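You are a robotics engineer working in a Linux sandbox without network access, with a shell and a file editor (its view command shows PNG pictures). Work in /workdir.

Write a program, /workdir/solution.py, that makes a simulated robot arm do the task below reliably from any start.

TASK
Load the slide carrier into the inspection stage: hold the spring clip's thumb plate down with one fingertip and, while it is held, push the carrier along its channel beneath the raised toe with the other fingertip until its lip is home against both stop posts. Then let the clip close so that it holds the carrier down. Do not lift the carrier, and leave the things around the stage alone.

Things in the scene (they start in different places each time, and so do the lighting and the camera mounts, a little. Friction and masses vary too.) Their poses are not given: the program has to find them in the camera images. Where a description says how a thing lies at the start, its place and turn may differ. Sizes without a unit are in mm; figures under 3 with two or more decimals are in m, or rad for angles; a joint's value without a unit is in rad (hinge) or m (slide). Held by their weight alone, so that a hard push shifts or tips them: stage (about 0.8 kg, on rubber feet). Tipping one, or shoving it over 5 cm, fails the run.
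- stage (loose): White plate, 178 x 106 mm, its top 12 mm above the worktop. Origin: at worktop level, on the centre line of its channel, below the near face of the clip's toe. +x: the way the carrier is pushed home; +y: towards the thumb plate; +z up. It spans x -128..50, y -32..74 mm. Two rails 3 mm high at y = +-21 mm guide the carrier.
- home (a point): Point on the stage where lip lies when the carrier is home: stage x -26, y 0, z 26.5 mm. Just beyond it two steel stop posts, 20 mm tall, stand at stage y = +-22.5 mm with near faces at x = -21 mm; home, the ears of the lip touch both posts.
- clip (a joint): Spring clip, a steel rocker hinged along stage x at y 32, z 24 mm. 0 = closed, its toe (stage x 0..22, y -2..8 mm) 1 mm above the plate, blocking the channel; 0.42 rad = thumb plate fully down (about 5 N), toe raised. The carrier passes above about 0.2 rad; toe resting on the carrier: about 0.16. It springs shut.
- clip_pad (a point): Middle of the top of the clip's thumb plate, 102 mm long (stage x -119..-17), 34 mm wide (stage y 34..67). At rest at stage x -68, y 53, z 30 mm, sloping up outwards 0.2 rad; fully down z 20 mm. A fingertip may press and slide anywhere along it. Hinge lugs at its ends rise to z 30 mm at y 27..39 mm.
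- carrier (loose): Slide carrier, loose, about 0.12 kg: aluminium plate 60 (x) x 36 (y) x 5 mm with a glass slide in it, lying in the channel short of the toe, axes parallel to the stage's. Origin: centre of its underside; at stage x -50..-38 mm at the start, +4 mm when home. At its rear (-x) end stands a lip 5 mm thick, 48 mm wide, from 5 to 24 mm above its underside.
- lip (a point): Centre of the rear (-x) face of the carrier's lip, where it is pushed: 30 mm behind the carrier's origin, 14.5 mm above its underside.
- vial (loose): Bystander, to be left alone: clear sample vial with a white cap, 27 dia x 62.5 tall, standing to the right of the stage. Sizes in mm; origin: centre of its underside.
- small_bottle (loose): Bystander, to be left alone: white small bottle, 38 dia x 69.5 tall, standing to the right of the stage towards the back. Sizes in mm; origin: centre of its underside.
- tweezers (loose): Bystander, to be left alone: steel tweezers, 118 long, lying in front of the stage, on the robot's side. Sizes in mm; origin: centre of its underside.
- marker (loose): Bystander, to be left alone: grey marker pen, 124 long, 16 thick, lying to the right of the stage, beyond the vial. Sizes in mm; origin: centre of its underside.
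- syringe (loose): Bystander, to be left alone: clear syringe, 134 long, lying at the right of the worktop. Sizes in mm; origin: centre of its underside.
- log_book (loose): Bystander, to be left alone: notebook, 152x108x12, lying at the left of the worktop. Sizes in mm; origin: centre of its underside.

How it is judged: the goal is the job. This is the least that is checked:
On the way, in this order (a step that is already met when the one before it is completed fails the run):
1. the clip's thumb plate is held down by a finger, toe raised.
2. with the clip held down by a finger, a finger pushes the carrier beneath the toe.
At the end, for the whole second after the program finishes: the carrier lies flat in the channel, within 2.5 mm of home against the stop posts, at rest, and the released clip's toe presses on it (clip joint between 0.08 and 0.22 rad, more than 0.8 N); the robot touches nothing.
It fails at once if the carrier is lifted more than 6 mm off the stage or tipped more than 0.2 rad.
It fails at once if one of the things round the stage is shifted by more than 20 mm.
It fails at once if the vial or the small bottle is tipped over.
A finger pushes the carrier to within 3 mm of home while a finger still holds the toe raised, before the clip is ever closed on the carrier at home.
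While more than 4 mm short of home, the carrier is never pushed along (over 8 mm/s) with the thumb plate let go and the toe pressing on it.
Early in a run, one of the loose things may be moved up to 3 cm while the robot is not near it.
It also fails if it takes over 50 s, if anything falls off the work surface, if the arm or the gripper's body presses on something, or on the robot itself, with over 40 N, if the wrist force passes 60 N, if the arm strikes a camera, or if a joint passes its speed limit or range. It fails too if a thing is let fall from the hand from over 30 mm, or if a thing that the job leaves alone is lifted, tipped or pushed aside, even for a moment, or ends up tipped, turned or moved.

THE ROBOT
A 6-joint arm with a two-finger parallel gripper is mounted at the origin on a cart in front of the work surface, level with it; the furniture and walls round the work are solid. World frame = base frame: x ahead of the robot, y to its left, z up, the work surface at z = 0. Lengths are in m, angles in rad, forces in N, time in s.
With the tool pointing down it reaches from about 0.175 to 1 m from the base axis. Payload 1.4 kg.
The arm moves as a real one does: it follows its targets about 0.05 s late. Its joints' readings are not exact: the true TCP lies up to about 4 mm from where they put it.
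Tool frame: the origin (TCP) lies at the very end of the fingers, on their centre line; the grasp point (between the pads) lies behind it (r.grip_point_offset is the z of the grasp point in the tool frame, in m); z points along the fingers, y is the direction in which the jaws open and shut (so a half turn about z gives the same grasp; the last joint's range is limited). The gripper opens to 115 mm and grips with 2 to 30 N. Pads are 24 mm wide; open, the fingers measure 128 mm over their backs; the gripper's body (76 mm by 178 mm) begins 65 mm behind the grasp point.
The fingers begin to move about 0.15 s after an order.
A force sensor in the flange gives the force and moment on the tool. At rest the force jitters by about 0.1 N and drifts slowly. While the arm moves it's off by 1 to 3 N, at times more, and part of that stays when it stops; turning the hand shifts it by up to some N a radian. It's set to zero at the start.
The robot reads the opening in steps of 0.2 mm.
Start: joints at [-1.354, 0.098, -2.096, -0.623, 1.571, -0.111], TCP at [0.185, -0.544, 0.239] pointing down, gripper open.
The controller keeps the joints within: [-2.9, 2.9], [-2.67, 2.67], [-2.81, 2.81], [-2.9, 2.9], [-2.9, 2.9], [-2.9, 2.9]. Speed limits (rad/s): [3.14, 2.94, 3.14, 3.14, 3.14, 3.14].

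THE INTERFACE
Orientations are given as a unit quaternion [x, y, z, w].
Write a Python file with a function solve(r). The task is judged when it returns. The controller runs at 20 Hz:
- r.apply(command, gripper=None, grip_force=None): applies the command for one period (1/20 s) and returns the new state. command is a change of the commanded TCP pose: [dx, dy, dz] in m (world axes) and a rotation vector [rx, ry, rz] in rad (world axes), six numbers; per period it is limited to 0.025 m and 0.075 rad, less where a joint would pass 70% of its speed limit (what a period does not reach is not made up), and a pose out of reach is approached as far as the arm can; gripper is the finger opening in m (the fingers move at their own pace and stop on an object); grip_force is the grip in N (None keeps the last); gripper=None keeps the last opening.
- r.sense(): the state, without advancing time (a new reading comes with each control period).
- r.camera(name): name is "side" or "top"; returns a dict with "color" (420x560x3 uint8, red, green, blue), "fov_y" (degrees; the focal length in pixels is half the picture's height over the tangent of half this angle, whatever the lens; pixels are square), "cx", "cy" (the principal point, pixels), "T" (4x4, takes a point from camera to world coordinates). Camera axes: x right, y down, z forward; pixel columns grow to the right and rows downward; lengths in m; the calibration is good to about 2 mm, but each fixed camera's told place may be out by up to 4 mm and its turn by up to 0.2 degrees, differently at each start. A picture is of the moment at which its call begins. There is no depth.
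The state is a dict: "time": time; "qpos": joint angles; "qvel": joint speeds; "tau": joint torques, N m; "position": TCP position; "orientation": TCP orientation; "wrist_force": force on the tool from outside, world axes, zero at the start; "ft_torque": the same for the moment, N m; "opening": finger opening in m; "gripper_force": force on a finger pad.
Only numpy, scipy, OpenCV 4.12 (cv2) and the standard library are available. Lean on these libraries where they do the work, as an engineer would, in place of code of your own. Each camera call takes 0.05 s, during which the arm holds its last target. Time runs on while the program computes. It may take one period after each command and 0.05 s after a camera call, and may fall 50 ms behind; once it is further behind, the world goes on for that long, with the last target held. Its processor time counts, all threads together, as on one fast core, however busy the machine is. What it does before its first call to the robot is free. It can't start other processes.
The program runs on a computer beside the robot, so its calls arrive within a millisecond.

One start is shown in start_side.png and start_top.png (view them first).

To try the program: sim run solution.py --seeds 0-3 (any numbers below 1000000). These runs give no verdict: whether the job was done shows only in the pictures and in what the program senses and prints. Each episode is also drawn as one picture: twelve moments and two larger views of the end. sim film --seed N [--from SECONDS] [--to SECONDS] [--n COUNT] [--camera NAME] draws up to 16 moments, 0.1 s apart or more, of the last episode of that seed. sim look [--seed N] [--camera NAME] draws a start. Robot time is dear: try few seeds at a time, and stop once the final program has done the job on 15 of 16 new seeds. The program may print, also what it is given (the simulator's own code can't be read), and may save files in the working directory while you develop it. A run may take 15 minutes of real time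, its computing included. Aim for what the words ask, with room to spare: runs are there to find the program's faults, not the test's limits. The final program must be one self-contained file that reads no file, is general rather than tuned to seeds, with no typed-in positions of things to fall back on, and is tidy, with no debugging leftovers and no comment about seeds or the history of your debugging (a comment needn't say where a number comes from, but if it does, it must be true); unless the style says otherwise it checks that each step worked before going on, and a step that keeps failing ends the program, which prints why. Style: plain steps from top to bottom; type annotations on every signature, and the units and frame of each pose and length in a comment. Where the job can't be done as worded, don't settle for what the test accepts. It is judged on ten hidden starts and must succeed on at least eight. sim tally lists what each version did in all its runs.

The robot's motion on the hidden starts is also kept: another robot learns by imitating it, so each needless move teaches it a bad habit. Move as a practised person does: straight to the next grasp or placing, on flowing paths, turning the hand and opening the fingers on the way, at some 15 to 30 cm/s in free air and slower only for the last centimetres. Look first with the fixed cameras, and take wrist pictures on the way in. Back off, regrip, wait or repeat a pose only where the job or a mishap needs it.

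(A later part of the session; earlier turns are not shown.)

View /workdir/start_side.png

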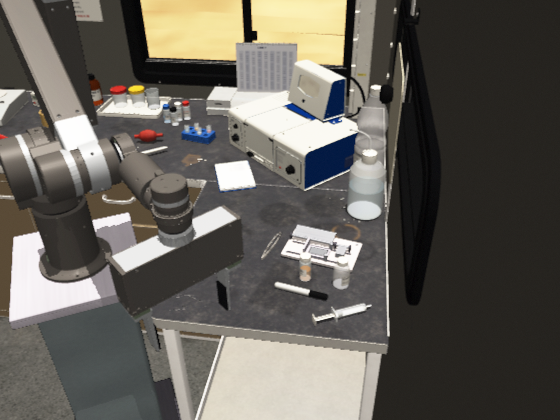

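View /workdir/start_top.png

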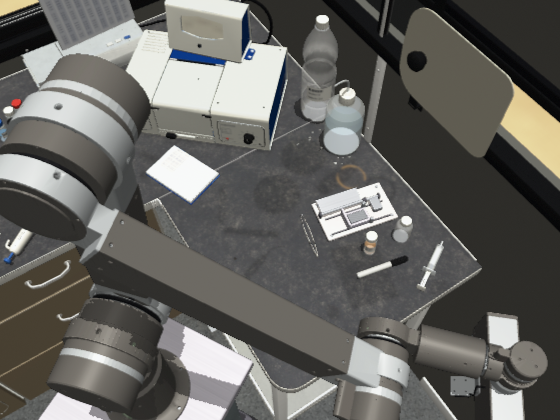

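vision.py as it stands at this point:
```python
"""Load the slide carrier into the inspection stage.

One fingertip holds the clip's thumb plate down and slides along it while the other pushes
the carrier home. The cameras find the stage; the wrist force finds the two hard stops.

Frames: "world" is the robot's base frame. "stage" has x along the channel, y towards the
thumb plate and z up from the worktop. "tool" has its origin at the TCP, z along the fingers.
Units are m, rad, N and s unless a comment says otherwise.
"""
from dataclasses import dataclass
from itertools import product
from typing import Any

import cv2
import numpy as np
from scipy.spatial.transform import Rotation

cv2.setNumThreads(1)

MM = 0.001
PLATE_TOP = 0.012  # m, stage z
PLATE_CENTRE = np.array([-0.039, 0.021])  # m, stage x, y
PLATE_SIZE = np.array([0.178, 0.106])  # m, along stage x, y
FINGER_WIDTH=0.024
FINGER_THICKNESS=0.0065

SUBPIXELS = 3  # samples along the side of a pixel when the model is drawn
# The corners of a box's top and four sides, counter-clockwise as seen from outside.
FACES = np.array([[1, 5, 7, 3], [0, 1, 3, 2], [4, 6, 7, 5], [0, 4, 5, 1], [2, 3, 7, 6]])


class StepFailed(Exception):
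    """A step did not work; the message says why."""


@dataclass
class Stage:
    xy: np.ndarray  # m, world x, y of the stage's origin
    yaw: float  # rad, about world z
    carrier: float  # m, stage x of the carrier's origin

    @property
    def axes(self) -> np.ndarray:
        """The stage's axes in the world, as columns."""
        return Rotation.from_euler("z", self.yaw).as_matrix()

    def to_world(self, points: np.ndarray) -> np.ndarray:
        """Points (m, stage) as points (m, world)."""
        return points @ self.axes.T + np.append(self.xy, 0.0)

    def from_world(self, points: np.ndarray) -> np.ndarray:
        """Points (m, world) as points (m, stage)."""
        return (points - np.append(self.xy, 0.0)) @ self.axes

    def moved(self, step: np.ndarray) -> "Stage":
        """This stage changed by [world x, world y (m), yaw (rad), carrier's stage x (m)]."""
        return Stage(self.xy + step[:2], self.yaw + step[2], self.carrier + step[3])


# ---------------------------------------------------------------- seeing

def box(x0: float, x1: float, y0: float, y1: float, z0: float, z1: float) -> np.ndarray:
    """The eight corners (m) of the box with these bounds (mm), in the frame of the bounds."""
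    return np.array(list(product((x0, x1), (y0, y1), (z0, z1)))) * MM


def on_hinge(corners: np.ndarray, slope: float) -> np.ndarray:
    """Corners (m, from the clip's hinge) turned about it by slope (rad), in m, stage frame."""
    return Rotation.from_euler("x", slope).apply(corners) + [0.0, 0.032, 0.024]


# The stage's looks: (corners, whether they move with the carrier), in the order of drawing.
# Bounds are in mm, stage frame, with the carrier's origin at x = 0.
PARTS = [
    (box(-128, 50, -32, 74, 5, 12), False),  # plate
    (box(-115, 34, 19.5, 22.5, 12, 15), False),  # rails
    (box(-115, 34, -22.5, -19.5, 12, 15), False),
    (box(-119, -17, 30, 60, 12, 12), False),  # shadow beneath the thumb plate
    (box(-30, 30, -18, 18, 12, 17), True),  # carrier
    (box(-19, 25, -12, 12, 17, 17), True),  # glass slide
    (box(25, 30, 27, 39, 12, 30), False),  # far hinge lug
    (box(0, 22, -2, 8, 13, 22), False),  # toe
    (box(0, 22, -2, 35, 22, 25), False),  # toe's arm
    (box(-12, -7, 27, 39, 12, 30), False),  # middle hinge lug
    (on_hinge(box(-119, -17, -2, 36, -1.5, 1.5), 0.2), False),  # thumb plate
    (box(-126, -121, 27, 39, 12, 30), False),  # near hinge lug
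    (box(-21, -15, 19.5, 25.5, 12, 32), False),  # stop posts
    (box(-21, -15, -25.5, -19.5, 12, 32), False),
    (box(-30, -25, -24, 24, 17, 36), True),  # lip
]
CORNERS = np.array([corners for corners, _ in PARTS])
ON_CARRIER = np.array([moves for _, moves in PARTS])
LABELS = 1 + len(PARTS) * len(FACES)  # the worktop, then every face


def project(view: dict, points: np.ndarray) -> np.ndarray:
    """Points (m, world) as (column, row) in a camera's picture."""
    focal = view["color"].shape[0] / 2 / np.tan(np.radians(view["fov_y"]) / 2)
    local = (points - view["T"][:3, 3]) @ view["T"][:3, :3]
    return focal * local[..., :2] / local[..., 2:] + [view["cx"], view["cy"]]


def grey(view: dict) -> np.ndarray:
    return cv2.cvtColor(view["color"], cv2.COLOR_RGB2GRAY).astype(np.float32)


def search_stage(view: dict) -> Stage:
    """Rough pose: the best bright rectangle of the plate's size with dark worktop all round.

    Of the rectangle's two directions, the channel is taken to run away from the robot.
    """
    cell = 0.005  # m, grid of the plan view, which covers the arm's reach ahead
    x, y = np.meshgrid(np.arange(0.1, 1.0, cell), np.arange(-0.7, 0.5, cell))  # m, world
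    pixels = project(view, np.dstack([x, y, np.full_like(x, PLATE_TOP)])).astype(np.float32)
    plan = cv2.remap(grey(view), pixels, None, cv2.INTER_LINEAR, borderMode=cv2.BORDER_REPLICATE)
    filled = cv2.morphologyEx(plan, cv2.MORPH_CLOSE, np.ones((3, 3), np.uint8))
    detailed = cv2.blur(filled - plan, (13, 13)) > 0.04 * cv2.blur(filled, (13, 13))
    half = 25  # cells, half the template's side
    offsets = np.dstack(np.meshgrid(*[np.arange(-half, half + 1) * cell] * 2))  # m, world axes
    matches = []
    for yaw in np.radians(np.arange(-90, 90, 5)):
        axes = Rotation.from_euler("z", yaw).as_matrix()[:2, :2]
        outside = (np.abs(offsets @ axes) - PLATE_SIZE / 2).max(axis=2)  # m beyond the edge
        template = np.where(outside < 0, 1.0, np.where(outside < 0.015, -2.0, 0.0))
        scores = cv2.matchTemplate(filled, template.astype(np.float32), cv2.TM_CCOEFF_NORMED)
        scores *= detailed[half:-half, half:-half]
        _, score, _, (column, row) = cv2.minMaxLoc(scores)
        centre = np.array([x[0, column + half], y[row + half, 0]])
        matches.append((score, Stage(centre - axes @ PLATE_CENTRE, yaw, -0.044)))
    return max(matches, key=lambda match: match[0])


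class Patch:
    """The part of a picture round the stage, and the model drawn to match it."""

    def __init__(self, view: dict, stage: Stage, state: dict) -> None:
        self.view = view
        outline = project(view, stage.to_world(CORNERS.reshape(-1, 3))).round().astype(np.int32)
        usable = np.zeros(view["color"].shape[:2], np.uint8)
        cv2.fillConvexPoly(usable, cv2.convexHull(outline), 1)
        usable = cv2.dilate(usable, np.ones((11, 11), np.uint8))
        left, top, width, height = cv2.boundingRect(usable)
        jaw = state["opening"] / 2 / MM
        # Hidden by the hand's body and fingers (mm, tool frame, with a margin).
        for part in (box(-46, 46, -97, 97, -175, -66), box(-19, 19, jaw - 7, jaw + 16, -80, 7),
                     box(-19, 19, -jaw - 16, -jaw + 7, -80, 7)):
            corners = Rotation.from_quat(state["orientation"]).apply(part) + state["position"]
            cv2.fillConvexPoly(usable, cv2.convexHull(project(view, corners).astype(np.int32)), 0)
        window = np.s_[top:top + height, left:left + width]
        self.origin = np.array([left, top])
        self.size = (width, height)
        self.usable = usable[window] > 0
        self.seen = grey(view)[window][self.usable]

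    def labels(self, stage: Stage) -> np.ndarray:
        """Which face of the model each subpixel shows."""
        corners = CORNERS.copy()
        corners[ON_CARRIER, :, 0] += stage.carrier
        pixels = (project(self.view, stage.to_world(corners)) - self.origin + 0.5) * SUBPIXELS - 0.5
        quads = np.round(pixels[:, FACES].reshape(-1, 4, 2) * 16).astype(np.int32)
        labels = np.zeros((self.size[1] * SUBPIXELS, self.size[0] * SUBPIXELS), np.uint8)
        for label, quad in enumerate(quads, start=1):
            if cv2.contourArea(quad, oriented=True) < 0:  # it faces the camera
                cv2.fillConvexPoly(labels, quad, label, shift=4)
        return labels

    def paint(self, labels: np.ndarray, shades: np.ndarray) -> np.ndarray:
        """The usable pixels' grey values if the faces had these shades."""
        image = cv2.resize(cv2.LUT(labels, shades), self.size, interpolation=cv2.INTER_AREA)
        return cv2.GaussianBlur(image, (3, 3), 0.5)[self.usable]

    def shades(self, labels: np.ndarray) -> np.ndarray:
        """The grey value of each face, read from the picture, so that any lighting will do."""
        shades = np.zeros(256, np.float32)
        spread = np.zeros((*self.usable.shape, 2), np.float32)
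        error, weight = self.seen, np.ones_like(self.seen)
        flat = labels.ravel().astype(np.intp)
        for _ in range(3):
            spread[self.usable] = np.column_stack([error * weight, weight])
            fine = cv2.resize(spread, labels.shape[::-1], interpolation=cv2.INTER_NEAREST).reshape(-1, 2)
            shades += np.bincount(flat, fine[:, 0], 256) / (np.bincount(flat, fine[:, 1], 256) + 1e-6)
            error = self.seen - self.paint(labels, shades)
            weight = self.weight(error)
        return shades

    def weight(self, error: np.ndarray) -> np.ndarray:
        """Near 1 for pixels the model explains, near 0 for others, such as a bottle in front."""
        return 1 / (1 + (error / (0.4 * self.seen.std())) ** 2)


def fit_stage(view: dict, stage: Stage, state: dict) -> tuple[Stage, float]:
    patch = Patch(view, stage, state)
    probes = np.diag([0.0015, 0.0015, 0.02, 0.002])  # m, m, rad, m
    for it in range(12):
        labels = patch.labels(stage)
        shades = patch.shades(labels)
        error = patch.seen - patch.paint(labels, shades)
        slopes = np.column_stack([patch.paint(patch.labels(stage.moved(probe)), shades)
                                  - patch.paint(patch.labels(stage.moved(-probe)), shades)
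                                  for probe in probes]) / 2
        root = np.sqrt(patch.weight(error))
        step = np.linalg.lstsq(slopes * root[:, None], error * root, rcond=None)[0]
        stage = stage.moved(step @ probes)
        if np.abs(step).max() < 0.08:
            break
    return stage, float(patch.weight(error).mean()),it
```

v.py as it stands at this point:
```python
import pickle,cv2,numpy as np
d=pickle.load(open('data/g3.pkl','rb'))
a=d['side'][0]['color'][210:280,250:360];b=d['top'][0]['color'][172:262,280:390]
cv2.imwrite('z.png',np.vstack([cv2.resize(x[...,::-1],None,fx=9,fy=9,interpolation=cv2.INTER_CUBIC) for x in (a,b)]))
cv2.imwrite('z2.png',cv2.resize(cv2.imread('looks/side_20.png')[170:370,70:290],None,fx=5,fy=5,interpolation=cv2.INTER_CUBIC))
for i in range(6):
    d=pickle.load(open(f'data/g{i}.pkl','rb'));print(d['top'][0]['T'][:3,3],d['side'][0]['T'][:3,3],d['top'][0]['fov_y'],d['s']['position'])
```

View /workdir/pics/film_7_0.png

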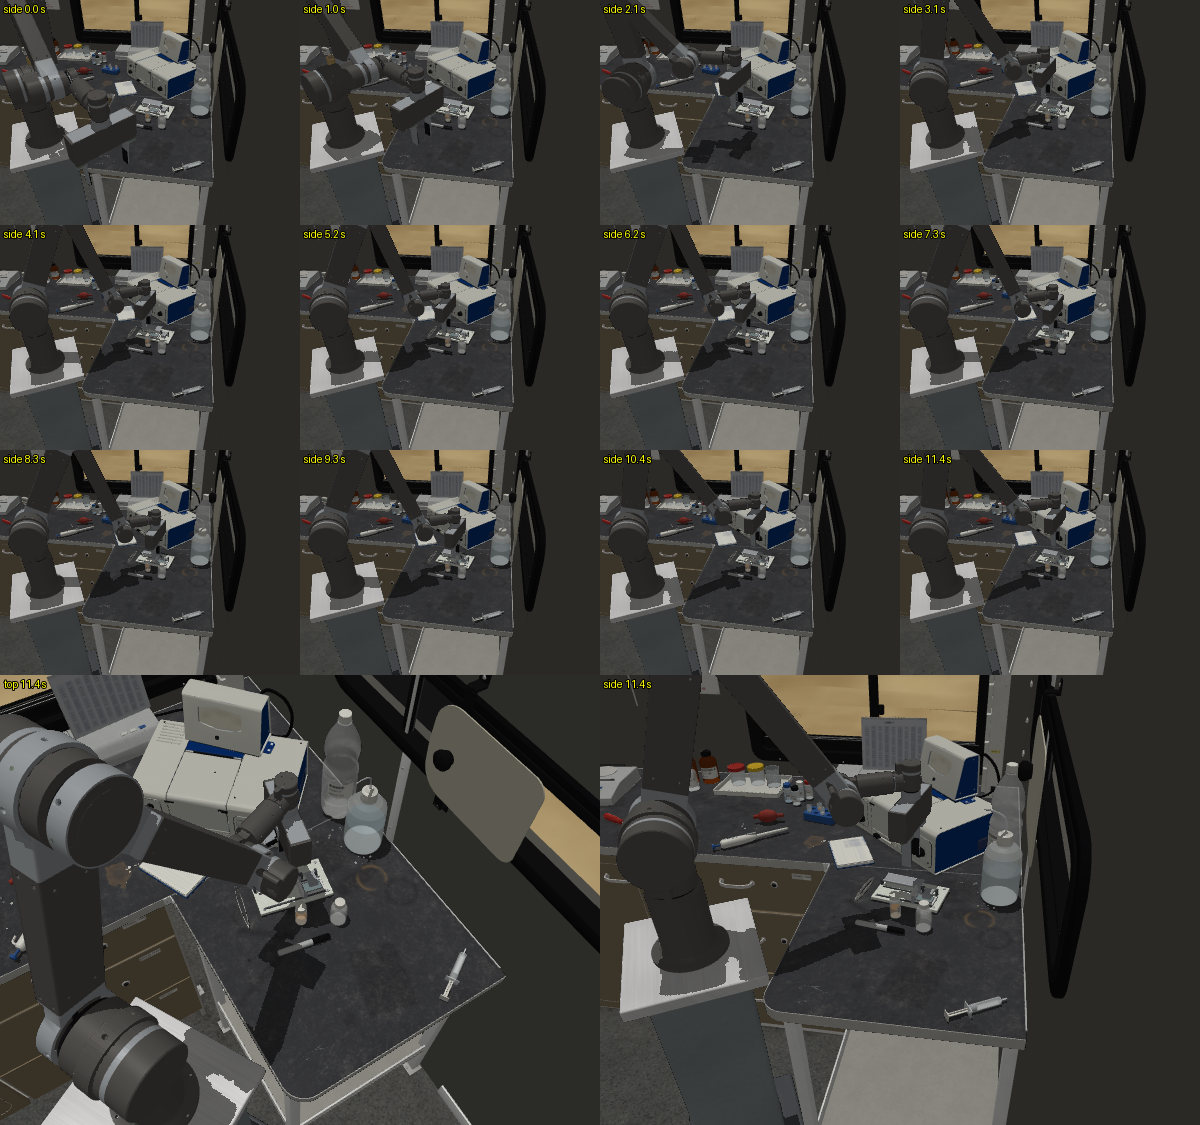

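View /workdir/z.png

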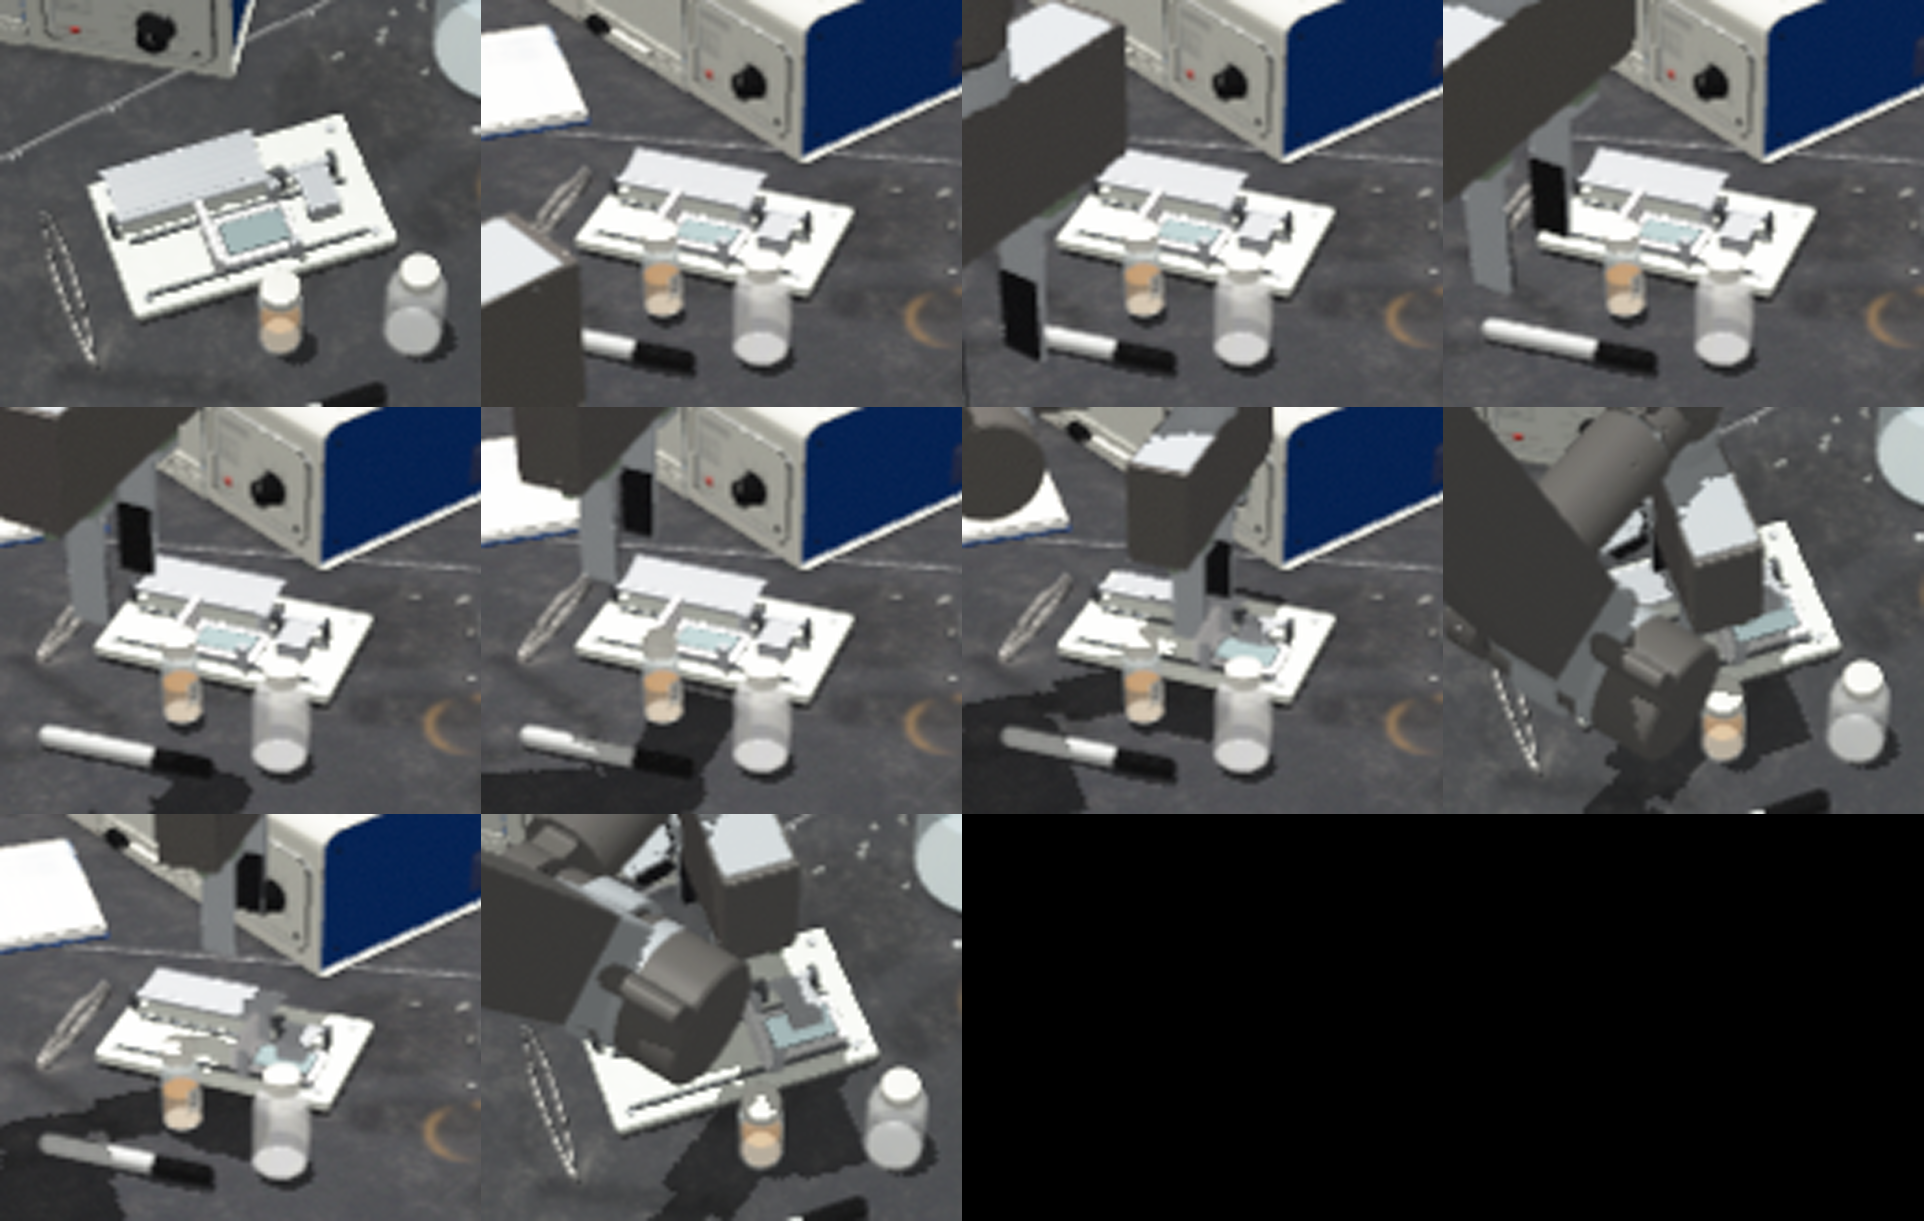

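```bash
cd /workdir; cat > solution.py <<'E'
"""Load the slide carrier into the inspection stage.

One fingertip holds the clip's thumb plate down and slides along it while the other pushes
the carrier home. The cameras find the stage; touch finds the clip's end stop and the posts.

Frames: "world" is the robot's base frame. "stage" has x along the channel, y towards the
thumb plate and z up from the worktop. "tool" has its origin at the TCP, z along the fingers.
Units are m, rad, N and s unless a comment says otherwise.
"""
from dataclasses import dataclass, replace
from itertools import product
from typing import Any

import cv2
import numpy as np
from scipy.spatial.transform import Rotation

cv2.setNumThreads(1)

MM = 0.001
PERIOD = 0.05  # s
UP = np.array([0.0, 0.0, 1.0])  # world and stage z

PLATE_TOP = 0.012  # m, stage z
PLATE_CENTRE = np.array([-0.039, 0.021])  # m, stage x, y
PLATE_SIZE = np.array([0.178, 0.106])  # m, along stage x, y
THUMB_PLATE_REAR = -0.119  # m, stage x
CARRIER_START = -0.044  # m, stage x, middle of the range in which the carrier's origin starts
CARRIER_HOME = 0.004  # m, stage x of the carrier's origin

FINGER_THICKNESS = 0.0065  # m, along tool y
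PUSH_OFFSET = 0.042  # m, along stage x, from the TCP to the origin of the carrier it pushes
HOVER_HEIGHT = 0.048  # m, world z of the TCP just above the stage's tallest part
CLEAR_HEIGHT = 0.095  # m, world z of the TCP at which the side camera sees beneath the hand
PRESS_LINES = (0.053, 0.047, 0.043)  # m, stage y of the pressing finger's inner face, by attempt

TOUCH_FORCE = 0.3  # N on a pad that counts as contact
STOP_FORCE = 0.8  # N of sudden rise on a pad that marks a hard stop
FORCE_LIMIT = 25.0  # N at the wrist beyond which a step is given up

SUBPIXELS = 3  # samples along the side of a pixel when the model is drawn
# The corners of a box's top and four sides, counter-clockwise as seen from outside.
FACES = np.array([[1, 5, 7, 3], [0, 1, 3, 2], [4, 6, 7, 5], [0, 4, 5, 1], [2, 3, 7, 6]])


class StepFailed(Exception):
    """A step did not work; the message says why."""


@dataclass
class Stage:
    """Where the stage lies, and the carrier on it."""

    xy: np.ndarray  # m, world x, y of the stage's origin
    yaw: float  # rad, about world z
    carrier: float  # m, stage x of the carrier's origin

    @property
    def axes(self) -> np.ndarray:
        """The stage's axes in the world, as columns."""
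        return Rotation.from_euler("z", self.yaw).as_matrix()

    def to_world(self, points: np.ndarray) -> np.ndarray:
        """Points (m, stage) as points (m, world)."""
        return points @ self.axes.T + np.append(self.xy, 0.0)

    def from_world(self, points: np.ndarray) -> np.ndarray:
        """Points (m, world) as points (m, stage)."""
        return (points - np.append(self.xy, 0.0)) @ self.axes

    def moved(self, step: np.ndarray) -> "Stage":
        """This stage changed by [world x, world y (m), yaw (rad), carrier's stage x (m)]."""
        return Stage(self.xy + step[:2], self.yaw + step[2], self.carrier + step[3])


# ---------------------------------------------------------------- seeing

def box(x0: float, x1: float, y0: float, y1: float, z0: float, z1: float) -> np.ndarray:
    """The eight corners (m) of the box with these bounds (mm), in the frame of the bounds."""
    return np.array(list(product((x0, x1), (y0, y1), (z0, z1)))) * MM


def on_hinge(corners: np.ndarray, slope: float) -> np.ndarray:
    """Corners (m, from the clip's hinge) turned about it by slope (rad), in m, stage frame."""
    return Rotation.from_euler("x", slope).apply(corners) + [0.0, 0.032, 0.024]


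# How the stage looks, in the order of drawing: (corners, rough grey from 0 to 1, whether the
# part moves with the carrier). Bounds are in mm, stage frame, the carrier's origin at x = 0.
PARTS = [
    (box(-128, 50, -32, 74, 5, 12), 1.0, False),  # plate
    (box(-115, 34, 19.5, 22.5, 12, 15), 0.5, False),  # rails
    (box(-115, 34, -22.5, -19.5, 12, 15), 0.5, False),
    (box(-119, -17, 30, 60, 12, 12), 0.7, False),  # shadow beneath the thumb plate
    (box(-30, 30, -18, 18, 12, 17), 0.95, True),  # carrier
    (box(-19, 25, -12, 12, 17, 17), 0.7, True),  # glass slide
    (box(25, 30, 27, 39, 12, 30), 0.5, False),  # far hinge lug
    (box(0, 22, -2, 8, 13, 22), 0.85, False),  # toe
    (box(0, 22, -2, 35, 22, 25), 0.85, False),  # toe's arm
    (box(-12, -7, 27, 39, 12, 30), 0.5, False),  # middle hinge lug
    (on_hinge(box(-119, -17, -2, 36, -1.5, 1.5), 0.2), 0.85, False),  # thumb plate
    (box(-126, -121, 27, 39, 12, 30), 0.5, False),  # near hinge lug
    (box(-21, -15, 19.5, 25.5, 12, 32), 0.85, False),  # stop posts
    (box(-21, -15, -25.5, -19.5, 12, 32), 0.85, False),
    (box(-30, -25, -24, 24, 17, 36), 0.95, True),  # lip
]
CORNERS, GREYS, ON_CARRIER = (np.array(column) for column in zip(*PARTS))
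# Grey by label, of which 0 is the worktop and the rest are the parts' faces in turn.
ROUGH_SHADES = np.full(256, 0.3, np.float32)
ROUGH_SHADES[1:1 + len(PARTS) * len(FACES)] = np.outer(GREYS, [1.0, 0.6, 0.6, 0.6, 0.6]).ravel()


def project(view: dict, points: np.ndarray) -> np.ndarray:
    """Points (m, world) as (column, row) in a camera's picture."""
    focal = view["color"].shape[0] / 2 / np.tan(np.radians(view["fov_y"]) / 2)  # pixels
    local = (points - view["T"][:3, 3]) @ view["T"][:3, :3]  # m, camera frame
    return focal * local[..., :2] / local[..., 2:] + [view["cx"], view["cy"]]


def grey(view: dict) -> np.ndarray:
    """A camera's picture as grey values."""
    return cv2.cvtColor(view["color"], cv2.COLOR_RGB2GRAY).astype(np.float32)


class Patch:
    """The part of a picture round the stage, less the hand, and the model drawn to match it."""

    def __init__(self, view: dict, stage: Stage, state: dict) -> None:
        outline = project(view, stage.to_world(CORNERS.reshape(-1, 3))).round().astype(np.int32)
        usable = np.zeros(view["color"].shape[:2], np.uint8)
        cv2.fillConvexPoly(usable, cv2.convexHull(outline), 1)
        usable = cv2.dilate(usable, np.ones((11, 11), np.uint8))
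        left, top, width, height = cv2.boundingRect(usable)
        jaw = state["opening"] / 2 / MM  # mm, tool y
        # The hand's body and fingers, with a margin: mm, tool frame.
        for part in (box(-46, 46, -97, 97, -175, -66), box(-19, 19, jaw - 7, jaw + 16, -80, 7),
                     box(-19, 19, -jaw - 16, -jaw + 7, -80, 7)):
            corners = Rotation.from_quat(state["orientation"]).apply(part) + state["position"]
            cv2.fillConvexPoly(usable, cv2.convexHull(project(view, corners).astype(np.int32)), 0)
        window = np.s_[top:top + height, left:left + width]
        self.view = view
        self.origin = np.array([left, top])  # pixels
        self.size = (width, height)  # pixels
        self.usable = usable[window] > 0
        self.seen = grey(view)[window][self.usable]
        if self.seen.size <= 0.2 * width * height:
            raise StepFailed("the stage is hidden from the camera")

    def labels(self, stage: Stage) -> np.ndarray:
        """Which face of the model each subpixel shows."""
        corners = CORNERS.copy()  # m, stage
        corners[ON_CARRIER, :, 0] += stage.carrier
        pixels = project(self.view, stage.to_world(corners)) - self.origin
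        quads = (pixels[:, FACES].reshape(-1, 4, 2) + 0.5) * SUBPIXELS - 0.5
        labels = np.zeros((self.size[1] * SUBPIXELS, self.size[0] * SUBPIXELS), np.uint8)
        for label, quad in enumerate(np.round(quads * 16).astype(np.int32), start=1):
            if cv2.contourArea(quad, oriented=True) < 0:  # it faces the camera
                cv2.fillConvexPoly(labels, quad, label, shift=4)
        return labels

    def paint(self, labels: np.ndarray, shades: np.ndarray) -> np.ndarray:
        """The usable pixels' grey values if the faces had these shades."""
        image = cv2.resize(cv2.LUT(labels, shades), self.size, interpolation=cv2.INTER_AREA)
        return cv2.GaussianBlur(image, (3, 3), 0.5)[self.usable]

    def shades(self, labels: np.ndarray) -> np.ndarray:
        """The grey value of each face, read from the picture, so that any lighting will do."""
        shades = np.zeros(256, np.float32)
        flat = labels.ravel().astype(np.intp)
        coarse = np.zeros((*self.usable.shape, 2), np.float32)
        error, weight = self.seen, np.ones_like(self.seen)
        for _ in range(3):
            coarse[self.usable] = np.column_stack([error * weight, weight])
            fine = cv2.resize(coarse, labels.shape[::-1], interpolation=cv2.INTER_NEAREST)
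            errors, weights = (np.bincount(flat, layer.ravel(), 256) for layer in cv2.split(fine))
            shades += errors / (weights + 1e-6)
            error = self.seen - self.paint(labels, shades)
            weight = self.weight(error)
        return shades

    def weight(self, error: np.ndarray) -> np.ndarray:
        """Near 1 for pixels the model explains, near 0 for others, such as a bottle in front."""
        return 1 / (1 + (error / (0.4 * self.seen.std())) ** 2)


def search_stage(view: dict) -> Stage:
    """Search the worktop for a bright rectangle of the plate's size with dark detail on it.

    The detail tells it from the notebook. The channel is taken to run away from the robot.
    """
    cell = 0.005  # m, grid of the plan view, which covers the arm's reach ahead
    x, y = np.meshgrid(np.arange(0.1, 1.0, cell), np.arange(-0.7, 0.5, cell))  # m, world
    pixels = project(view, np.dstack([x, y, np.full_like(x, PLATE_TOP)])).astype(np.float32)
    plan = cv2.remap(grey(view), pixels, None, cv2.INTER_LINEAR, borderMode=cv2.BORDER_REPLICATE)
    filled = cv2.morphologyEx(plan, cv2.MORPH_CLOSE, np.ones((3, 3), np.uint8))
    detailed = cv2.blur(filled - plan, (13, 13)) > 0.03 * cv2.blur(filled, (13, 13))
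    half = 25  # cells, half the template's side
    offsets = np.dstack(np.meshgrid(*[np.arange(-half, half + 1) * cell] * 2))  # m, world axes
    matches = []
    for yaw in np.radians(np.arange(-90, 90, 5)):
        axes = Rotation.from_euler("z", yaw).as_matrix()[:2, :2]
        outside = (np.abs(offsets @ axes) - PLATE_SIZE / 2).max(axis=2)  # m beyond the edge
        template = np.where(outside < 0, 1.0, np.where(outside < 0.015, -2.0, 0.0))
        scores = cv2.matchTemplate(filled, template.astype(np.float32), cv2.TM_CCOEFF_NORMED)
        _, score, _, (column, row) = cv2.minMaxLoc(scores * detailed[half:-half, half:-half])
        centre = np.array([x[0, column + half], y[row + half, 0]])  # m, world
        matches.append((score, Stage(centre - axes @ PLATE_CENTRE, yaw, CARRIER_START)))
    return max(matches, key=lambda match: match[0])[1]


def align_stage(view: dict, guess: Stage, state: dict) -> Stage:
    """Slide and turn the drawn model to the best whole pixel within some cm of the guess."""
    reach = 22  # pixels
    patch = Patch(view, guess, state)
    (left, top), (width, height) = patch.origin, patch.size
    padded = np.pad(grey(view), reach, mode="edge")
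    around = padded[top:top + height + 2 * reach, left:left + width + 2 * reach]
    centre = guess.to_world(np.append(PLATE_CENTRE, PLATE_TOP))  # m, world
    scale = (project(view, centre + np.eye(3)[:2] * MM) - project(view, centre)).T / MM  # pixels/m
    template = np.zeros((height, width), np.float32)
    matches = []
    for turn in np.linspace(-0.32, 0.32, 9):  # rad
        labels = patch.labels(replace(guess, yaw=guess.yaw + turn))
        template[patch.usable] = patch.paint(labels, ROUGH_SHADES)
        scores = cv2.matchTemplate(around, template, cv2.TM_CCOEFF_NORMED,
                                   mask=patch.usable.astype(np.uint8))
        _, score, _, place = cv2.minMaxLoc(scores)
        shift = np.linalg.solve(scale, np.subtract(place, reach))  # m, world x, y
        matches.append((score, guess.moved(np.array([*shift, turn, 0.0]))))
    score, stage = max(matches, key=lambda match: match[0])
    if score < 0.55:
        raise StepFailed("nothing in the picture looks like the stage")
    return stage


def fit_stage(view: dict, guess: Stage, state: dict) -> Stage:
    """The stage and carrier that explain the picture best, to a fraction of a pixel."""
    stage = align_stage(view, guess, state)
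    patch = Patch(view, stage, state)
    probes = np.diag([0.0015, 0.0015, 0.02, 0.002])  # steps for Stage.moved: m, m, rad, m
    for _ in range(8):
        labels = patch.labels(stage)
        shades = patch.shades(labels)
        error = patch.seen - patch.paint(labels, shades)
        slopes = np.column_stack([patch.paint(patch.labels(stage.moved(probe)), shades)
                                  - patch.paint(patch.labels(stage.moved(-probe)), shades)
                                  for probe in probes]) / 2
        root = np.sqrt(patch.weight(error))
        step = np.linalg.lstsq(slopes * root[:, None], error * root, rcond=None)[0]
        stage = stage.moved(step @ probes)
        if np.abs(step).max() < 0.08:
            break
    return stage


class Tracker:
    """Finds the stage with both cameras, then follows it with the side one, which sees past the arm."""

    def __init__(self, r: Any) -> None:
        self.r = r
        state, top, side = r.sense(), r.camera("top"), r.camera("side")
        from_top = fit_stage(top, search_stage(top), state)
        try:
            self.from_side = fit_stage(side, from_top, state)
        except StepFailed:  # the parked hand can stand in the side camera's way
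            self.from_side = from_top
        if np.linalg.norm(self.from_side.xy - from_top.xy) > 0.018:  # m, beyond calibration error
            self.from_side = from_top
        self.stage = replace(from_top, xy=0.6 * from_top.xy + 0.4 * self.from_side.xy)

    def look(self) -> Stage:
        """The stage as the side camera sees it now."""
        state, guess = self.r.sense(), replace(self.from_side, carrier=self.stage.carrier)
        return fit_stage(self.r.camera("side"), guess, state)

    def follow(self) -> bool:
        """Look again and update the pose. True if the stage has been moved."""
        seen = self.look()
        shift, turn = seen.xy - self.from_side.xy, seen.yaw - self.from_side.yaw  # m, rad, world
        if np.linalg.norm(shift) < 0.003 and abs(turn) < 0.03:
            return False
        self.stage = replace(self.stage, xy=self.stage.xy + shift, yaw=seen.yaw)
        self.from_side = seen
        return True


# ---------------------------------------------------------------- moving

class Arm:
    """Sends the commands, and keeps the commanded pose and the latest state."""

    def __init__(self, r: Any) -> None:
        self.r = r
        self.state = r.sense()
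        self.target = np.array(self.state["position"])  # m, world
        self.attitude = Rotation.from_quat(self.state["orientation"])  # tool to world
        self.opening = self.state["opening"]  # m
        self.speed = 0.0  # m/s

    def step(self, shift: np.ndarray, turn: np.ndarray = np.zeros(3)) -> None:
        """Shift (m) and turn (rotation vector, rad) the TCP in world axes, for one period."""
        self.target = self.target + shift
        self.attitude = Rotation.from_rotvec(turn) * self.attitude
        self.speed = float(np.linalg.norm(shift)) / PERIOD
        self.state = self.r.apply(np.append(shift, turn), gripper=self.opening, grip_force=30.0)

    def feel(self, velocity: np.ndarray) -> None:
        """Move at this velocity (m/s, world) for one period, minding the wrist force."""
        self.step(velocity * PERIOD)
        if np.linalg.norm(self.state["wrist_force"]) > FORCE_LIMIT:
            raise StepFailed("the hand ran into something")

    def pace(self, distance: float, cruise: float, final: float) -> float:
        """The next speed (m/s): up to cruise, and down to final within distance (m)."""
        return min(self.speed + 0.035, cruise, np.sqrt(final ** 2 + 0.8 * max(distance, 0.0)))

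    @property
    def height(self) -> float:
        """The TCP's measured world z, m."""
        return float(self.state["position"][2])

    @property
    def pad_force(self) -> float:
        """The measured force on a finger pad, N."""
        return float(self.state["gripper_force"])


def swoop(arm: Arm, stage: Stage, press_line: float, short_by: float) -> None:
    """Arc down towards the place above the thumb plate and behind the lip, to within short_by (m).

    The jaws open across the channel: one finger is over press_line (m, stage y) and the other
    over the channel's middle.
    """
    arm.opening = PRESS_LINES[0] - FINGER_THICKNESS / 2
    behind_lip = max(stage.carrier - PUSH_OFFSET - 0.013, THUMB_PLATE_REAR)  # m, stage x
    goal = stage.to_world(np.array([behind_lip, press_line - arm.opening / 2, HOVER_HEIGHT]))  # m, world
    attitude = Rotation.from_euler("xz", [np.pi, stage.yaw])  # tool to world
    while (distance := np.linalg.norm(goal - arm.target)) > short_by:
        stride = min(arm.pace(distance - 0.004, 0.28, 0.05) * PERIOD, distance)  # m
        heading = (goal - arm.target) * [1.0, 1.0, 0.42]  # stays high over the bottles
        turn = (attitude * arm.attitude.inv()).as_rotvec() * min(1.0, 1.5 * stride / distance)
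        arm.step(heading * stride / np.linalg.norm(heading), np.clip(turn, -0.05, 0.05))


def rise_clear(arm: Arm) -> None:
    """Lift the hand straight up off the stage."""
    while (distance := CLEAR_HEIGHT - arm.target[2]) > 0:
        arm.step(UP * arm.pace(distance - 0.004, 0.2, 0.03) * PERIOD)


# ---------------------------------------------------------------- the steps of the job

def approach(arm: Arm, tracker: Tracker, press_line: float) -> None:
    """Bring the fingers over the stage, looking on the way in whether it has been moved."""
    swoop(arm, tracker.stage, press_line, short_by=0.09)
    tracker.follow()
    for _ in range(4):
        swoop(arm, tracker.stage, press_line, short_by=0.001)
        if not tracker.follow():
            return
    raise StepFailed("the stage does not stay in one place")


def press_thumb_plate(arm: Arm, stage: Stage) -> None:
    """Press the thumb plate to its end stop, then ease off so that only its spring is felt."""
    while arm.pad_force < TOUCH_FORCE:
        if arm.height < 0.021:  # m, world z, well below the thumb plate at rest
            raise StepFailed("the finger missed the thumb plate")
        arm.feel(-UP * 0.04)
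    touch_height = arm.height  # m, world z
    spring_force = arm.pad_force
    while arm.pad_force < spring_force + STOP_FORCE:
        travel = touch_height - arm.height  # m, down
        if travel > 0.018:
            raise StepFailed("the thumb plate's end stop was not felt")
        spring_force = max(spring_force, arm.pad_force)
        arm.feel(-UP * np.interp(travel, [0.0, 0.007], [0.03, 0.01]))
    if touch_height - arm.height < 0.003:
        raise StepFailed("what the finger touched did not give way")
    for shift in (0.0013, 0.0005, 0.0, 0.0):  # m, up
        arm.step(UP * shift)
    if arm.pad_force < TOUCH_FORCE:
        raise StepFailed("the finger slipped off the thumb plate")


def push_carrier(arm: Arm, stage: Stage) -> float:
    """Slide along the channel until the carrier stops. Returns its origin's stage x, m."""
    forces = [arm.pad_force]
    while True:
        carrier = stage.from_world(arm.state["position"])[0] + PUSH_OFFSET  # m, stage x
        if len(forces) > 5 and arm.pad_force > np.median(forces) + STOP_FORCE:
            return float(carrier)
        if max(forces[-2:]) < TOUCH_FORCE:
            raise StepFailed("the finger slipped off the thumb plate")
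        if carrier > CARRIER_HOME + 0.013:
            raise StepFailed("the stop posts were not felt")
        speed = np.interp(CARRIER_HOME - carrier, [0.007, 0.02], [0.012, 0.06])  # m/s
        arm.feel(stage.axes[:, 0] * min(speed, arm.speed + 0.02))
        forces.append(arm.pad_force)


def release_clip(arm: Arm, stage: Stage) -> float:
    """Unload the lip, then let the clip close gently. Returns how far the thumb plate rose, m."""
    back = -stage.axes[:, 0]
    held_height = arm.height  # m, world z
    for _ in range(3):
        arm.step(back * 0.0012)
    while arm.pad_force > TOUCH_FORCE and arm.target[2] < HOVER_HEIGHT:
        arm.step(UP * 0.035 * PERIOD)
    return arm.height - held_height


def check_loaded(tracker: Tracker, felt: float, spring_back: float) -> None:
    """Check where the carrier was felt to stop (m, stage x), the clip's rise (m) and the picture."""
    tracker.stage.carrier = min(felt, CARRIER_HOME)
    if felt < CARRIER_HOME - 0.012:
        raise StepFailed(f"the carrier stuck {(CARRIER_HOME - felt) / MM:.0f} mm short of home")
    if spring_back < 0.002:
        raise StepFailed("the clip did not spring shut")
    tracker.stage.carrier = CARRIER_HOME
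    seen = tracker.look().carrier  # m, stage x
    if seen < CARRIER_HOME - 0.004:
        tracker.stage.carrier = seen
        raise StepFailed(f"the carrier is seen {(CARRIER_HOME - seen) / MM:.0f} mm short of home")


def solve(r: Any) -> None:
    """Find the stage, then press, push, release and check, trying again after a mishap."""
    arm = Arm(r)
    try:
        tracker = Tracker(r)
    except StepFailed as failure:
        print(f"Giving up: {failure}.")
        return
    for press_line in PRESS_LINES:
        try:
            approach(arm, tracker, press_line)
            press_thumb_plate(arm, tracker.stage)
            felt = push_carrier(arm, tracker.stage)
            spring_back = release_clip(arm, tracker.stage)
            rise_clear(arm)
            check_loaded(tracker, felt, spring_back)
            print("The carrier is home and the clip is closed on it.")
            return
        except StepFailed as failure:
            print(f"Attempt failed: {failure}.")
            if arm.pad_force > TOUCH_FORCE:
                release_clip(arm, tracker.stage)
            rise_clear(arm)
    print(f"Giving up after {len(PRESS_LINES)} attempts.")
E
for s in $(seq 24 79); do f=$(sim look --seed $s --camera top | cut -d' ' -f2); mv $f looks/top_$s.png; done
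cat > t2.py <<'E'
import pickle,time,solution
from solution import *
f=lambda s:'%7.1f %7.1f %6.2f %6.1f'%(*s.xy*1e3,np.degrees(s.yaw),s.carrier*1e3)
rng=np.random.default_rng(0)
for i in range(6):
    d=pickle.load(open(f'data/g{i}.pkl','rb'));t=fit_stage(d['top'][0],search_stage(d['top'][0]),d['s']);s=fit_stage(d['side'][0],t,d['s']);e=[]
    for k in range(8):
        q=fit_stage(d['side'][0],t.moved(rng.uniform(-1,1,4)*[.02,.02,.2,0]),d['s']);e.append(np.linalg.norm(q.xy-s.xy)*1e3)
    print(f(t),'|',f(s),np.round(e,1))
r=pickle.load(open('runs/10711212.pkl','rb'));st=Stage(*r['notes']['stage'])
for n,v,s in r['pics']:
    if n=='side':
        t=time.process_time();print(s['time'],f(fit_stage(v,replace(st,carrier=.004) if s['time']>8 else st,s)),time.process_time()-t)
ims=[]
for i in range(80):
    v=dict(d['top'][0],color=cv2.imread(f'looks/top_{i}.png')[...,::-1].copy());t=fit_stage(v,search_stage(v),d['s']);print(i,f(t),end=' |' if i%3<2 else '\n')
    x,y=np.meshgrid(np.arange(-140,60,1.),np.arange(90,-50,-1.))
    ims.append(cv2.remap(v['color'][...,::-1],project(v,t.to_world(np.dstack([x,y,x*0+12])*MM)).astype(np.float32),None,cv2.INTER_CUBIC));cv2.rectangle(ims[-1],(12,16),(190,122),(0,0,255))
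cv2.imwrite('z.png',np.vstack([np.hstack(ims[i:i+8]) for i in range(0,80,8)]))
E
python3 t2.py
```

View /workdir/z.png

```text
  562.5   -38.5 -42.31  -40.2 |   555.9   -39.5 -42.45  -40.7 [0.6 0.6 0.6 0.5 0.5 0.6 0.3 0.5]
  542.2  -110.5   8.72  -46.0 |   547.7  -118.0   8.31  -46.6 [0.2 0.6 0.2 0.7 0.8 0.2 0.5 0.2]
  564.9  -188.2 -11.31  -48.7 |   566.5  -190.3 -11.30  -49.6 [0.2 0.4 0.8 0.1 0.2 0.1 0.1 0.3]
  565.3  -158.2 -38.91  -42.6 |   569.0  -158.9 -38.69  -42.9 [0.3 0.1 0.3 0.2 0.1 0.2 0.2 0.1]
  525.3  -121.3 -38.15  -43.3 |   522.5  -115.0 -38.08  -41.7 [0.9 1.  1.3 0.9 1.1 1.  0.2 0.5]
  504.5  -152.8 -27.69  -48.9 |   506.1  -148.5 -27.45  -49.7 [0.3 0.5 0.6 0.5 0.8 0.7 0.5 0.7]
0.05   555.4   -38.9 -42.48  -39.8 0.05875648300000025
1.1917   554.6   -38.1 -42.21  -38.8 0.05245611999999955
1.7417   554.6   -37.9 -42.35  -38.6 0.05005346900000074
2.1917   554.6   -37.9 -42.54  -38.6 0.04657158799999994
2.5417   555.4   -38.9 -42.47  -39.8 0.0602181229999994
8.6917   556.3   -39.5 -42.87    2.9 0.05426821100000012
9.9917   555.7   -42.1 -42.46    3.5 0.03985746499999987
0   560.3   -50.6 -44.50  -41.1 |1   574.8  -103.7   7.82  -49.5 |2   539.5  -120.5 -38.49  -44.0
3   573.3  -197.3 -13.75  -50.6 |4   563.3  -143.6 -37.78  -44.3 |5   504.5  -152.8 -27.68  -48.9
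6   522.4   -38.5 -26.75  -41.7 |7   508.6   -26.7 -29.79  -49.8 |8   536.5   -47.3   1.61  -40.7
9   464.3  -232.9  -4.03  -44.3 |10   501.4  -214.0 -33.58  -45.0 |11   520.0   -42.9 -43.40  -48.7
12   606.3  -121.4 -36.60  -45.1 |13   625.0   -46.9 -32.18  -50.6 |14   526.4   -53.3   3.62  -42.0
15   508.4  -113.4 -43.42  -43.7 |16   603.7  -229.4 -26.35  -42.6 |17   632.6  -154.7 -24.43  -48.6
18   488.1     1.2 -40.65  -37.8 |19   549.3  -123.5 -40.50  -45.8 |20   618.8  -141.2 -13.84  -47.3
21   534.2  -124.5 -40.84  -43.0 |22   512.4  -244.5 -10.15  -44.9 |23   515.0  -125.3 -38.34  -42.2
24   612.9  -202.0 -19.37  -45.6 |25   491.0  -156.4 -24.15  -51.3 |26   590.4  -136.0  -6.43  -41.0
27   509.9  -206.6 -27.80  -43.6 |28   555.0   -50.5 -40.46  -50.2 |29   552.7  -158.6 -30.77  -48.3
30   490.8  -204.5 -13.34  -41.2 |31   622.1   -98.0 -17.04  -43.5 |32   499.2     0.8 -25.58  -43.3
33   589.8   -94.9 -32.59  -42.4 |34   530.3    -6.4  -8.90  -46.3 |35   569.0  -183.8   7.05  -50.9
36   513.6  -188.9 -22.72  -41.5 |37   528.1   -45.5  -6.84  -47.9 |38   560.8   -42.3 -12.10  -38.7
39   516.1     4.8 -29.71  -43.8 |40   502.7  -136.8 -45.23  -41.2 |41   521.2     5.2   0.54  -40.2
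42   602.2  -108.7  -8.38  -47.4 |43   478.6  -217.2   2.09  -45.0 |44   512.9   -43.9   7.35  -49.6
45   545.6  -152.6   0.85  -43.5 |46   509.2  -173.4 -10.27  -39.9 |47   519.7  -166.7 -39.65  -44.0
48   492.5  -164.6  -4.65  -43.1 |49   582.8  -101.8 -12.14  -41.9 |50   518.9   -43.8   7.41  -49.5
51   536.8  -196.7 -31.99  -41.8 |52   618.1   -45.5 -42.89  -44.5 |53   536.4   -30.1   2.24  -48.0
54   628.1   -34.6 -12.14  -49.7 |55   613.0   -51.3 -27.92  -46.1 |56   591.2   -95.7  -2.60  -45.9
57   581.2   -91.3 -27.37  -44.1 |58   572.3     0.5 -32.20  -41.3 |59   588.1   -29.6 -20.45  -49.3
60   533.2   -84.1   6.01  -42.4 |61   590.8   -59.8  -6.20  -46.3 |62   502.4    19.0 -30.15  -41.8
63   508.6  -121.2 -17.66  -47.3 |64   541.1  -168.1 -29.44  -40.4 |65   571.9  -168.1 -30.77  -42.0
66   542.0  -148.1 -11.46  -45.8 |67   583.2  -144.8 -32.48  -42.8 |68   513.8  -100.9 -11.98  -44.2
69   486.3   -77.6  -5.32  -44.9 |70   607.2  -119.3   9.81  -42.6 |71   604.4  -192.1 -11.96  -47.5
72   484.3  -118.6 -37.20  -42.2 |73   614.5   -51.5  11.33  -48.8 |74   500.3   -66.3  -8.60  -43.4
75   519.6   -24.9  -4.92  -42.7 |76   568.2  -117.6  -6.82  -49.7 |77   538.1    -2.1 -27.07  -47.0
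78   601.3   -74.5   0.07  -47.4 |79   576.5  -220.7 -43.78  -48.4 |
```

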